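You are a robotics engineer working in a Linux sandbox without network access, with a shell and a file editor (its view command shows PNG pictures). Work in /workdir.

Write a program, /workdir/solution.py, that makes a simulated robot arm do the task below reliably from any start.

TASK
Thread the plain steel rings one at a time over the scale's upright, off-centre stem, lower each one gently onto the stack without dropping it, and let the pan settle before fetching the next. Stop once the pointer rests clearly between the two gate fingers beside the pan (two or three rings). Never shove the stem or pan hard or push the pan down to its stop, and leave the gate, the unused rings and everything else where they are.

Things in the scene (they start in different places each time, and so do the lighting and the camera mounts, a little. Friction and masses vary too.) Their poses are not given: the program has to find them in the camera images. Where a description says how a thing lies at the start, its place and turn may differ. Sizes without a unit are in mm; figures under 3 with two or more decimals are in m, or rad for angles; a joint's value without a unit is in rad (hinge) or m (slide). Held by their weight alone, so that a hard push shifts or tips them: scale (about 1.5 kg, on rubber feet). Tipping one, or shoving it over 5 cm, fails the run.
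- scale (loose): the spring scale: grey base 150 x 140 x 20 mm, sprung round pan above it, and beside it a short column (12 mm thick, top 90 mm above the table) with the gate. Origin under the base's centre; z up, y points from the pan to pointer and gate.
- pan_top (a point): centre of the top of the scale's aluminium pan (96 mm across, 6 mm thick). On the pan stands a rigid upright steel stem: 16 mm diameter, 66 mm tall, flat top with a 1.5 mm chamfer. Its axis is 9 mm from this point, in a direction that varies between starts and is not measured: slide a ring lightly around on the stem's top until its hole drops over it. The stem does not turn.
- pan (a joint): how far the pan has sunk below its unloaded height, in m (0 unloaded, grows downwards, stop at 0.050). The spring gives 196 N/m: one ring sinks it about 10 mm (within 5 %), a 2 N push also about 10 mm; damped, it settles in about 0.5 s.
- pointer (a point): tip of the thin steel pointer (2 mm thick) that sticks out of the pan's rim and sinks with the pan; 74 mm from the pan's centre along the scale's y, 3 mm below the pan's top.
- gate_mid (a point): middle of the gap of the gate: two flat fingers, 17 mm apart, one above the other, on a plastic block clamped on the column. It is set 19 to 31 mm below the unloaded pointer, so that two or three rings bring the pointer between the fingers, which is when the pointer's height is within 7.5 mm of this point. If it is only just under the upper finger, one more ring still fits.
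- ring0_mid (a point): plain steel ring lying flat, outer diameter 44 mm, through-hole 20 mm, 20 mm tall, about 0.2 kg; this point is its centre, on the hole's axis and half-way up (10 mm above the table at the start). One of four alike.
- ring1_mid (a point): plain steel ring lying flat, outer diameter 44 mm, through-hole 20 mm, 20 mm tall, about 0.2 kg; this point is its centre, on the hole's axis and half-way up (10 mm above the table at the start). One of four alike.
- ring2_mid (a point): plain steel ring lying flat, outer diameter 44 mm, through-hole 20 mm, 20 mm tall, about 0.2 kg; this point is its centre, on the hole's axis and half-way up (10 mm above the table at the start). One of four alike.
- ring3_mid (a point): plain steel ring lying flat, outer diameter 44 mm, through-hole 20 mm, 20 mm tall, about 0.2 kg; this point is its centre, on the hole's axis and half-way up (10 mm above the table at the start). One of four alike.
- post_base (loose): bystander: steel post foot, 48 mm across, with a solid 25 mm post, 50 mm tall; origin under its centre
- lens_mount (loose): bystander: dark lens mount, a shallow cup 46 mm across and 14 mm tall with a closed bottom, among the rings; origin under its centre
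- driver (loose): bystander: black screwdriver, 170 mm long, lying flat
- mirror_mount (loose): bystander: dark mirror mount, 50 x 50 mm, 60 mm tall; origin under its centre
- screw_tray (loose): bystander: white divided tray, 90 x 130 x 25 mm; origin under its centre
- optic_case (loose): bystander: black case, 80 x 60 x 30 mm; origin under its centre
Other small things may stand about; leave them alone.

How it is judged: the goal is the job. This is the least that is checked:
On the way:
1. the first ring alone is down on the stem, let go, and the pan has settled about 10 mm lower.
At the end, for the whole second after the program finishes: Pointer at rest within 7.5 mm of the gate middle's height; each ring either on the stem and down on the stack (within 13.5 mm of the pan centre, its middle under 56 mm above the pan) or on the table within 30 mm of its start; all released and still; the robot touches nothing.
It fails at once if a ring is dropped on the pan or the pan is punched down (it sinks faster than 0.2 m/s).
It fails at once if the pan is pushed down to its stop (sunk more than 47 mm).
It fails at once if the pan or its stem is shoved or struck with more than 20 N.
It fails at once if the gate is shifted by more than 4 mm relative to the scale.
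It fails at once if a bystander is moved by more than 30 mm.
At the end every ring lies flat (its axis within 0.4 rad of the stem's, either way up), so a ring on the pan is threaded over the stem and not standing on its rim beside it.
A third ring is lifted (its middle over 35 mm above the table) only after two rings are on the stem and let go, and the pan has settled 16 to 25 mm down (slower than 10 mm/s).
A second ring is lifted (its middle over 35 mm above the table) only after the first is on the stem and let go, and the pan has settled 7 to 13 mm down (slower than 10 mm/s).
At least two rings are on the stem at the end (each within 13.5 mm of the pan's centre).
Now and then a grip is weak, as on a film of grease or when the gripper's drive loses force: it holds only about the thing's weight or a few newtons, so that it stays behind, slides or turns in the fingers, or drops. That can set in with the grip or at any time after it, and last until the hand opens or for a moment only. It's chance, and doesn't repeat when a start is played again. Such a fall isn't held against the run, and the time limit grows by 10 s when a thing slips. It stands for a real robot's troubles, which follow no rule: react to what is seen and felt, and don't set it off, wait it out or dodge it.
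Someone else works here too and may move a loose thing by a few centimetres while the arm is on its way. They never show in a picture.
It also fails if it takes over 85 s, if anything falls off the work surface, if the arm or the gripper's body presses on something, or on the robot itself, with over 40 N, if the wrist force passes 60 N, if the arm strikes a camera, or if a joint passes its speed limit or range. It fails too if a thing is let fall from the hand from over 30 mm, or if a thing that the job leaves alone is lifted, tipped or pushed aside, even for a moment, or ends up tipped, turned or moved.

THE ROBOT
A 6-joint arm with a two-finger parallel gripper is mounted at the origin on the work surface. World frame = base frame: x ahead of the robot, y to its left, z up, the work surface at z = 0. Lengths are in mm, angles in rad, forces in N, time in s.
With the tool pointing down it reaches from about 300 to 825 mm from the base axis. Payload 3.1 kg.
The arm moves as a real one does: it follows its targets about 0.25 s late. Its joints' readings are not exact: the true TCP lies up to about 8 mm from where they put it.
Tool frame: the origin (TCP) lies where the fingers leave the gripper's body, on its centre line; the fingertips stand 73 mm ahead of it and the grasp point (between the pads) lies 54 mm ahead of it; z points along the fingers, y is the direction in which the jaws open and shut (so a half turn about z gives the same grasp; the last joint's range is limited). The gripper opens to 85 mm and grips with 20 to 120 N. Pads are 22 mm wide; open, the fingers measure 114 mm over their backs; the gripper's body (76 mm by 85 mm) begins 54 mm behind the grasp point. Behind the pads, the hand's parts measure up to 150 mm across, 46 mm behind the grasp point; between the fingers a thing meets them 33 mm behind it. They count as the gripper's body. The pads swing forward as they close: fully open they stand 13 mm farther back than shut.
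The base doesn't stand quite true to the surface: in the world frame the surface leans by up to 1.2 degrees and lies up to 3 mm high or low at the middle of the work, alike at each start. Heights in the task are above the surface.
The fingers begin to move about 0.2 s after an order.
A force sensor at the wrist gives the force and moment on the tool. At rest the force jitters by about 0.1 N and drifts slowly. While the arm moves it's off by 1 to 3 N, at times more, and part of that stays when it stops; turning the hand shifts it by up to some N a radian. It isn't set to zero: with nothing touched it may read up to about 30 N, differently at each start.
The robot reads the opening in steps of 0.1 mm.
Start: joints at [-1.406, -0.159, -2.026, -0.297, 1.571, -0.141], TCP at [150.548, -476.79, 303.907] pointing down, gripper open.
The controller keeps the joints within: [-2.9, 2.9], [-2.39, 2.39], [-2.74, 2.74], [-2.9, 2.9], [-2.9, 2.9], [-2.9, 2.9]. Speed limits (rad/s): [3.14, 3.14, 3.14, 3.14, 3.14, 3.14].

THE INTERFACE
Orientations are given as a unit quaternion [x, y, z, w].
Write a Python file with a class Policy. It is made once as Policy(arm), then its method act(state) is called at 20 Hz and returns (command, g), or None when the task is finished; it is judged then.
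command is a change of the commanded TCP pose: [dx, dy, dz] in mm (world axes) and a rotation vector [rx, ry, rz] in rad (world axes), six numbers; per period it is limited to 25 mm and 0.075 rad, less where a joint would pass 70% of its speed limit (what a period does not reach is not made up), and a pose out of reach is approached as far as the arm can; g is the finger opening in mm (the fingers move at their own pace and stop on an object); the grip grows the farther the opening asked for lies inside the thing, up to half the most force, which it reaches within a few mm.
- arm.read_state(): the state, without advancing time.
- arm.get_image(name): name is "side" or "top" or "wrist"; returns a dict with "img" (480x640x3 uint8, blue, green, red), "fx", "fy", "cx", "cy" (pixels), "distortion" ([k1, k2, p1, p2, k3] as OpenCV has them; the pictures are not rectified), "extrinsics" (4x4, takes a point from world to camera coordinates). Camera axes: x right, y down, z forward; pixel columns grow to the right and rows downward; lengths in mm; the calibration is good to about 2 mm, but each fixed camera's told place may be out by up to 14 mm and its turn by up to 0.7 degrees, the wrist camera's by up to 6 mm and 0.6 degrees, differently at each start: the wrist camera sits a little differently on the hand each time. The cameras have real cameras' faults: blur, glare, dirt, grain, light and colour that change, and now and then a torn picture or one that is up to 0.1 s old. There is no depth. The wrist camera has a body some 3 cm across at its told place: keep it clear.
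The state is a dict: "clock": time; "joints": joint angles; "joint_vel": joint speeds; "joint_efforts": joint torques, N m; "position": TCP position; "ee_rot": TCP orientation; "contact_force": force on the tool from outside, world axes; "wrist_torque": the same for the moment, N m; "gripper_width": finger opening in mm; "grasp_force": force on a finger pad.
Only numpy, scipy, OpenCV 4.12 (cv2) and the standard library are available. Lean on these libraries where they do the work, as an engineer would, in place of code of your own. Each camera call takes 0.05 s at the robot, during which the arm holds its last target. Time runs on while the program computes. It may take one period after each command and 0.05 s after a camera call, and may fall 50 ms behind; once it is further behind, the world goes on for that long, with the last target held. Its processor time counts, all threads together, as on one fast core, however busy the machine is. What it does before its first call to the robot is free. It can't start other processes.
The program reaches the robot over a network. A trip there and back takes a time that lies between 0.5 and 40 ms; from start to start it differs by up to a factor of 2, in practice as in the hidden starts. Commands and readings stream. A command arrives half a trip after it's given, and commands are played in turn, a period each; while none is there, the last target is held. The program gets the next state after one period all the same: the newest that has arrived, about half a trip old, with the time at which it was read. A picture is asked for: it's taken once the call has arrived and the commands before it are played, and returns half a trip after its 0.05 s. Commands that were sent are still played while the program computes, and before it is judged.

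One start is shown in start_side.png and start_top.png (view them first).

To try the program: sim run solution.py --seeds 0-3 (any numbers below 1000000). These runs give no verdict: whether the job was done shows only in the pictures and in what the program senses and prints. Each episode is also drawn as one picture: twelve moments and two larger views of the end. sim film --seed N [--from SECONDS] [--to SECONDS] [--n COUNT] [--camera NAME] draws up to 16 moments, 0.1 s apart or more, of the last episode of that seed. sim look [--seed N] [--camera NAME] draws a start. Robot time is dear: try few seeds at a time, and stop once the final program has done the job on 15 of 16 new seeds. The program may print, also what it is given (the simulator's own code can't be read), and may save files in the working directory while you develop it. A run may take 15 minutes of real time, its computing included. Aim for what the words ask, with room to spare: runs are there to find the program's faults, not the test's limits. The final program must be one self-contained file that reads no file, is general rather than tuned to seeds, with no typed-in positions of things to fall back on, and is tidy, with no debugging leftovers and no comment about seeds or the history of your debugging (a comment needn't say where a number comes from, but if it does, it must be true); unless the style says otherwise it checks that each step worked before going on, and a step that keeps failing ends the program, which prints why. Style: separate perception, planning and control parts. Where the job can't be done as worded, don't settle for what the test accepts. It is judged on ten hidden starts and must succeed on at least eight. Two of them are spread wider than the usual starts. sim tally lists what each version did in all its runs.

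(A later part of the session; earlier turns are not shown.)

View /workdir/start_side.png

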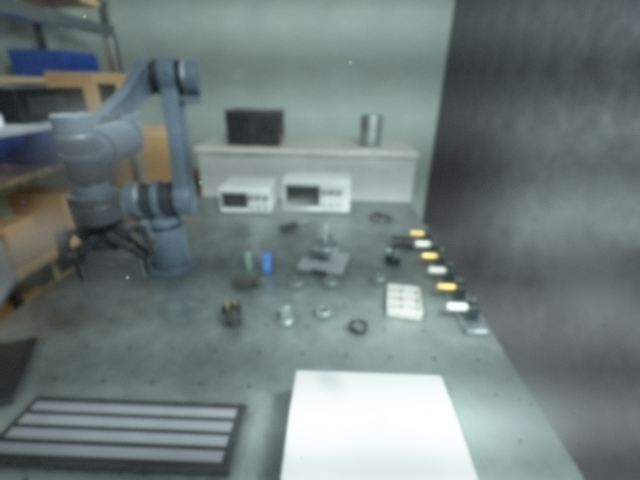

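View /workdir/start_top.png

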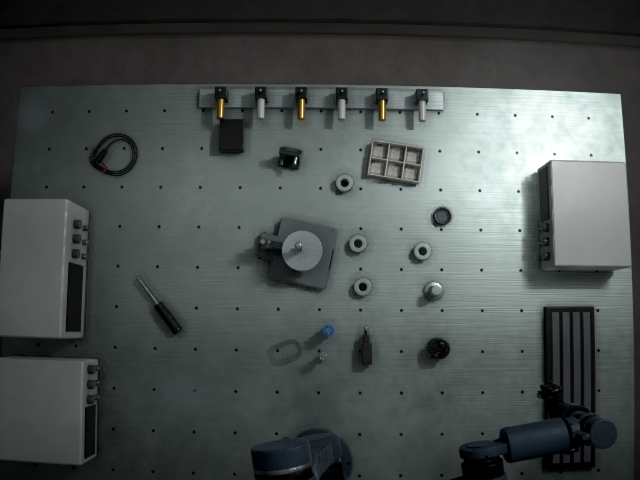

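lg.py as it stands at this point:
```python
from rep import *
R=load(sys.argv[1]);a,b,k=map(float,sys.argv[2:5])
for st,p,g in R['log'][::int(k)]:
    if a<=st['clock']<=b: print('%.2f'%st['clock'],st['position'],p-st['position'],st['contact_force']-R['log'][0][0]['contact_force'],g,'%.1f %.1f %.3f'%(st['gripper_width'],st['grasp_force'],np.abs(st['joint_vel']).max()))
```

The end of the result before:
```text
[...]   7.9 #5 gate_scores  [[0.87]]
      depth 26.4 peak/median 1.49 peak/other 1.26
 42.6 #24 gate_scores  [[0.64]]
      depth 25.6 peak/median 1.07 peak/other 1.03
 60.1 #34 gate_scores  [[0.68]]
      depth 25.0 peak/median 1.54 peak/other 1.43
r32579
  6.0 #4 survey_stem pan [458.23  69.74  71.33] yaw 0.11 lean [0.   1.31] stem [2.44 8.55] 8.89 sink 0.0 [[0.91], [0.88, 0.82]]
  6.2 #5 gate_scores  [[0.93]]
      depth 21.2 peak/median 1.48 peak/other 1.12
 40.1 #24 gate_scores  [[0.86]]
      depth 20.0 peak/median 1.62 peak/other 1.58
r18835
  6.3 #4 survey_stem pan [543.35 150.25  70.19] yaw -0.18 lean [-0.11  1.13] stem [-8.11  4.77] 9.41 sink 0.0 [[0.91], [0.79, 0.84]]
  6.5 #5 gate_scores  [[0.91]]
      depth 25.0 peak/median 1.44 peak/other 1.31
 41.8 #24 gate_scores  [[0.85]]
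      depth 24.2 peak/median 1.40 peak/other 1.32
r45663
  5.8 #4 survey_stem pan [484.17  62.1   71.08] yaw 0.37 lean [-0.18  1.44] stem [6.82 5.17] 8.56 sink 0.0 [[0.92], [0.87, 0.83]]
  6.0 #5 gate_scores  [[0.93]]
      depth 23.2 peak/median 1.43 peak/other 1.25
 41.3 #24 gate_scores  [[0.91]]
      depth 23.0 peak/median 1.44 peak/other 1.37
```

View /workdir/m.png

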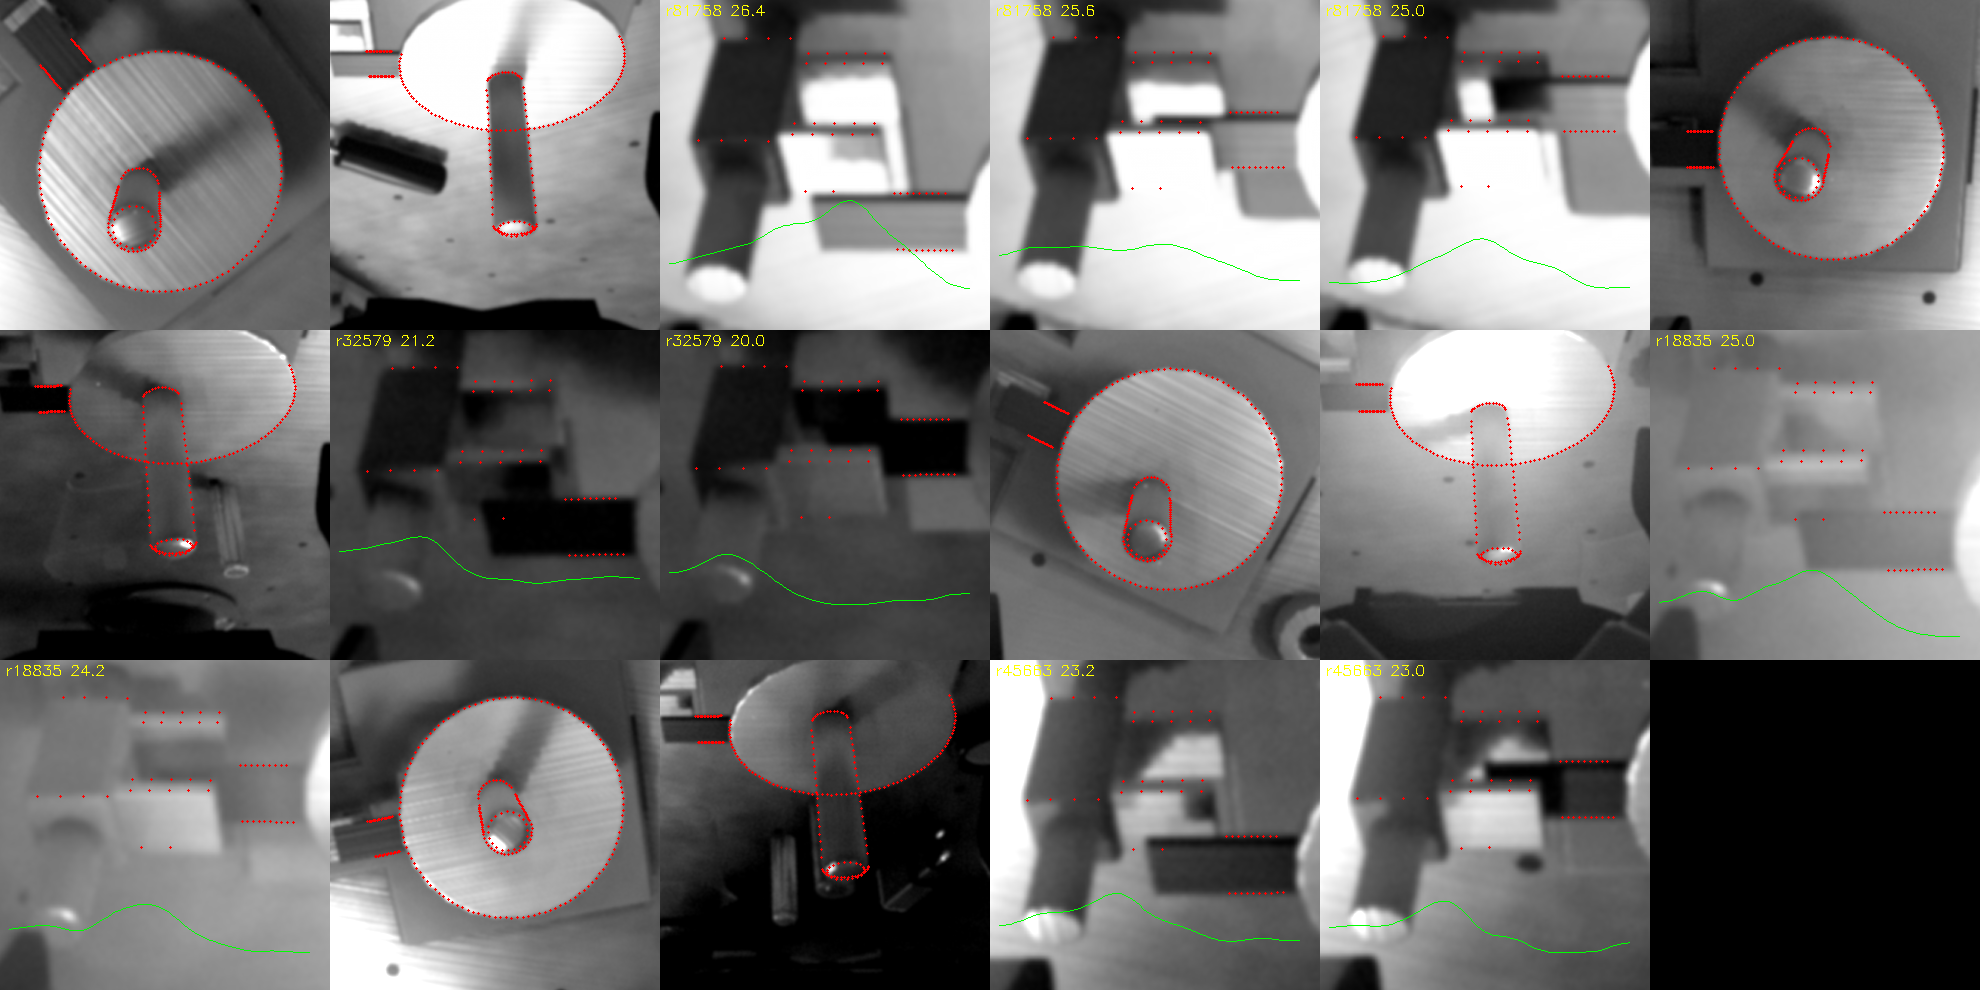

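```bash
cd /workdir; python3 rep.py r45663 | head -18| cut -c1-150; python3 lg.py r45663 8.5 12 4 | cut -c1-60; python3 rep.py r81758 | head -6| cut -c1-100; python3 lg.py r81758 3 8 4|cut -c1-100; for n in r18835 r77379; do python3 lg.py $n 1.85 2.25 2|cut -c1-40;python3 rep.py $n rings_from_above o; done; python3 lg.py r45663 16.3 17 1
python3 - <<'E'
import cv2,numpy as np
cv2.imwrite('m.png',np.vstack([np.hstack([cv2.resize(cv2.imread(f'pics/film_18_{s}.png')[675:],None,fx=.8,fy=.8) for s in p]) for p in((100,101),(102,103))]))
E
```

View /workdir/m.png

```text
r45663
  0.0 #1 rings_from_above [[504.0, -60.0, 20.0], [636.0, 74.0, 20.0], [580.0, -352.0, 20.0], [518.0, -166.0, 20.0]] []
  3.8 #2 wrist_camera_shift [-3.31, -2.11, 0.16] [[1.0, 0.92]]
  3.9 #3 locate_scale pan [484.11  62.2   71.68] yaw 0.35 lean [0. 0.] stem [0. 0.] 0.00 sink 0.0 [[1.0], [0.69]]
  4.0 #4 locate_scale pan [484.11  62.18  71.7 ] yaw 0.36 lean [0. 0.] stem [0. 0.] 0.00 sink 0.0 [[1.0], [0.75]]
  5.8 #4 survey_stem pan [484.17  62.1   71.08] yaw 0.37 lean [-0.18  1.44] stem [6.82 5.17] 8.56 sink 0.0 [[0.92], [0.87, 0.83]]
  6.0 #5 gate_scores  [[0.93]]
  7.7 #6 locate_ring [515.13, -187.19, 13.08] [[0.95]]
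  9.6 #7 locate_ring [515.21, -188.15, 13.08] [[0.79]]
 11.1 #8 locate_ring [514.85, -186.69, 13.08] [[0.76]]
 11.2 #8 triangulate_ring [515.05, -187.78, 13.88] [[0.64, 0.72]]
 15.5 #9 locate_scale pan [484.16  62.    71.15] yaw 0.35 lean [-0.18  1.44] stem [6.82 5.17] 8.56 sink -0.1 [[0.72], [0.61]]
 15.6 #10 locate_held_ring held [ 0.4   0.16 55.24] exp [-0.59  0.26 56.81] fits [array([ 1.  , -0.11, -1.56, -0.  ]), array([ 1.09, -0.1 , -1.56, -0.
 16.7 #11 track_pan [484.21, 61.62, 69.5] [[0.59]]
 17.9 #12 track_pan [484.33, 61.96, 71.45] [[0.67]]
 22.7 #13 locate_scale pan [484.17  62.32  60.88] yaw 0.37 lean [-0.18  1.44] stem [6.82 5.17] 8.56 sink 10.2 [[1.0], [0.77]]
 22.8 #14 locate_scale pan [484.18  62.34  60.91] yaw 0.37 lean [-0.18  1.44] stem [6.82 5.17] 8.56 sink 10.2 [[1.0], [0.78]]
 25.0 #15 locate_ring [579.29, -393.56, 13.08] [[0.96]]
8.68 [ 461.85 -147.28  182.86] [ -2.96  -0.57 -39.78] [ 0.85
8.88 [ 460.87 -146.08  156.83] [ -1.98  -1.78 -13.75] [-0.51
9.08 [ 460.46 -145.81  147.87] [-1.56 -2.04 -4.79] [0.32 0.6
9.28 [ 459.95 -145.92  144.5 ] [-1.06 -1.94 -1.42] [ 0.04  0
9.48 [ 459.37 -147.05  143.45] [-0.48 -0.81 -0.37] [ 0.03  0
9.74 [ 459.   -147.91  143.12] [ 2.75 -1.94 -0.04] [-0.19  0
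9.94 [ 459.2  -148.53  140.11] [ 34.15 -23.42   2.97] [-1.01
10.14 [ 480.85 -163.39  142.17] [ 34.29 -23.8    0.91] [0.46
10.34 [ 503.41 -180.51  142.06] [11.72 -6.68  1.02] [ 1.1  -
10.54 [ 510.32 -190.29  142.38] [4.81 3.09 0.7 ] [-1.68 -3.2
10.74 [ 513.09 -190.5   142.87] [2.05 3.31 0.21] [-0.18  0.4
10.94 [ 514.39 -188.77  143.02] [0.74 1.57 0.06] [ 0.01  0.1
11.14 [ 514.97 -187.71  143.05] [0.17 0.51 0.03] [ 0.04  0.0
11.39 [ 515.13 -187.39  142.93] [-0.    0.15 -5.17] [-0.27  
11.59 [ 515.39 -187.49  139.51] [ -0.28   0.14 -16.19] [-0.6
11.79 [ 517.21 -188.42  130.86] [ -2.12   0.91 -26.88] [-0.3
11.99 [ 516.06 -187.83  112.41] [ -0.99   0.17 -27.04] [-0.2
r81758
  0.0 #1 rings_from_above [[624.0, -80.0, 20.0], [416.0, -224.0, 20.0], [490.0, -130.0, 20.0], [512.
  4.1 #2 wrist_camera_shift [-0.21, -3.55, 0.65] [[0.85, 1.0]]
  4.2 #3 locate_scale pan [487.56 218.44  70.4 ] yaw -0.46 lean [0. 0.] stem [0. 0.] 0.00 sink 0.0 [
  5.2 #4 locate_scale pan [487.47 218.09  70.74] yaw -0.46 lean [0. 0.] stem [0. 0.] 0.00 sink 0.0 [
  7.8 #4 survey_stem pan [487.58 218.13  70.17] yaw -0.45 lean [-0.05  1.2 ] stem [-9.38  2.07] 9.61
3.16 [465.58 178.41 278.56] [-0.77  0.44 -8.99] [0.52 0.55 0.98] 85.0 85.0 0.0 0.127
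3.36 [465.75 178.27 273.4 ] [-0.94  0.59 -3.82] [ 0.56  1.14 -0.14] 85.0 85.0 0.0 0.031
3.56 [465.69 178.19 271.97] [-0.88  0.67 -2.4 ] [0.48 0.57 0.17] 85.0 85.0 0.0 0.006
3.76 [465.63 178.13 271.53] [-0.83  0.72 -1.96] [0.36 0.51 0.16] 85.0 85.0 0.0 0.001
3.96 [465.61 178.11 271.41] [-0.8   0.74 -1.84] [0.2  0.57 0.27] 85.0 85.0 0.0 0.001
4.22 [465.6  178.1  271.36] [0.   0.01 0.01] [0.29 0.7  0.24] 85.0 85.0 0.0 0.000
4.48 [465.64 178.12 271.1 ] [ 1.78 19.84  0.27] [0.51 0.54 0.43] 85.0 85.0 0.0 0.021
4.68 [467.26 183.31 267.72] [ 0.72 20.62 -5.74] [ 1.37 -0.31 -0.06] 85.0 85.0 0.0 0.276
4.88 [466.44 200.64 264.36] [ 1.53  3.3  -2.39] [0.75 1.02 0.6 ] 85.0 85.0 0.0 0.130
5.08 [467.23 203.81 262.36] [ 0.75  0.13 -0.38] [ 0.15  0.73 -0.37] 85.0 85.0 0.0 0.021
5.35 [467.77 204.07 262.  ] [ 3.39 -0.47 -0.03] [0.01 0.51 0.18] 85.0 85.0 0.0 0.002
5.55 [470.45 205.2  263.22] [24.34 -4.1  -1.25] [-0.39  0.39  0.62] 85.0 85.0 0.0 0.177
5.75 [485.51 204.13 262.75] [47.65 -7.09 -0.78] [0.82 0.03 0.72] 85.0 85.0 0.0 0.595
5.95 [516.87 201.37 262.94] [54.96 -8.42 -0.97] [-0.27  0.97  1.09] 85.0 85.0 0.0 0.978
6.15 [554.65 196.53 262.73] [41.57 -6.15 -3.05] [-0.4  -1.07  2.16] 85.0 85.0 0.0 1.105
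6.35 [584.51 192.78 260.4 ] [ 15.38  -2.79 -35.14] [1.91 0.34 1.73] 85.0 85.0 0.0 0.751
6.55 [598.3  186.72 238.96] [  1.59   3.27 -29.66] [-0.15 -0.61  0.28] 85.0 85.0 0.0 0.449
6.75 [600.63 185.97 216.7 ] [-0.74  4.02 -7.4 ] [ 0.18  0.33 -0.97] 85.0 85.0 0.0 0.160
6.95 [600.51 187.91 211.46] [-0.62  2.07 -2.16] [0.11 0.2  0.02] 85.0 85.0 0.0 0.038
7.15 [600.47 188.48 210.33] [-0.57  1.5  -1.03] [ 0.31  0.08 -0.01] 85.0 85.0 0.0 0.009
7.35 [600.47 188.58 209.99] [-0.57  1.4  -0.69] [ 0.24  0.16 -0.23] 85.0 85.0 0.0 0.003
7.55 [600.53 188.68 209.89] [-0.64  1.3  -0.59] [ 0.37  0.46 -0.04] 85.0 85.0 0.0 0.017
7.75 [600.55 189.44 210.03] [0. 0. 0.] [ 0.32 -0.06 -0.04] 85.0 85.0 0.0 0.004
1.87 [ 387.02 -105.02  303.17] [ 63.59 1
1.97 [409.36 -67.22 303.51] [ 60.57 100.
2.07 [430.42 -32.03 303.9 ] [56.98 92.92
2.17 [450.09   0.79 304.22] [52.66 84.48
r18835
  0.0 #1 rings_from_above [[674.0, -158.0, 20.0], [566.0, -268.0, 20.0], [510.0, 44.0, 20.0], [634.0, -356.0, 20.0]] []
1.86 [343.97 -74.77 302.76] [ 46.99 108.
1.96 [361.04 -36.35 303.3 ] [ 44.01 100.
2.06 [376.43  -1.87 303.57] [40.94 91.86
2.16 [390.75  30.58 303.87] [37.   81.32
r77379
  0.0 #1 rings_from_above [[476.0, 40.0, 20.0], [626.0, -136.0, 20.0], [588.0, -226.0, 20.0], [560.0, -382.0, 20.0]] []
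16.30 [489.98  69.74 222.46] [ 0.14 -0.64 -5.34] [ 0.09  0.22 -2.57] 35.0 42.1 61.1 0.099
16.35 [489.95  69.85 221.02] [ 0.17 -0.75 -3.9 ] [-0.02  0.47 -2.09] 35.0 42.1 61.1 0.076
16.40 [489.96  69.83 219.94] [ 0.16 -0.73 -2.82] [-0.05  0.25 -1.67] 35.0 42.1 61.1 0.054
16.45 [489.96  69.91 219.14] [ 0.16 -0.81 -2.02] [-0.58  0.24 -1.95] 35.0 42.1 61.1 0.039
16.50 [489.99  69.81 218.55] [ 0.13 -0.71 -1.44] [-0.03  0.39 -1.88] 35.0 42.1 61.1 0.027
16.55 [490.05  69.53 218.14] [ 0.08 -0.43 -1.02] [-0.25  0.24 -1.94] 35.0 42.1 61.1 0.020
16.60 [490.07  69.36 217.83] [ 0.05 -0.26 -0.72] [-0.18  0.42 -2.17] 35.0 42.1 61.1 0.069
16.65 [490.1   69.19 217.62] [ 0.02 -0.09 -0.5 ] [-0.23  0.35 -2.24] 35.0 42.1 61.1 0.010
16.70 [490.12  69.07 217.47] [ 0.    0.03 -0.35] [-0.18  0.48 -2.04] 35.0 42.1 61.1 0.006
16.80 [490.14  68.91 217.27] [-0.02  0.19 -0.16] [-0.17  0.29 -2.  ] 35.0 42.1 61.1 0.004
16.85 [490.15  68.94 217.22] [-0.03  0.16 -0.11] [-0.53  0.37 -1.8 ] 35.0 42.1 61.1 0.003
16.90 [490.15  68.93 217.19] [-0.03  0.17 -0.23] [-0.43  0.31 -1.98] 35.0 42.1 61.1 0.002
16.95 [490.15  68.9  217.16] [-0.05  0.2  -0.68] [-0.35  0.39 -1.97] 35.0 42.1 61.1 0.001
17.00 [490.15  68.89 217.13] [-0.07  0.21 -1.43] [-0.56  0.37 -2.  ] 35.0 42.1 61.1 0.004
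```

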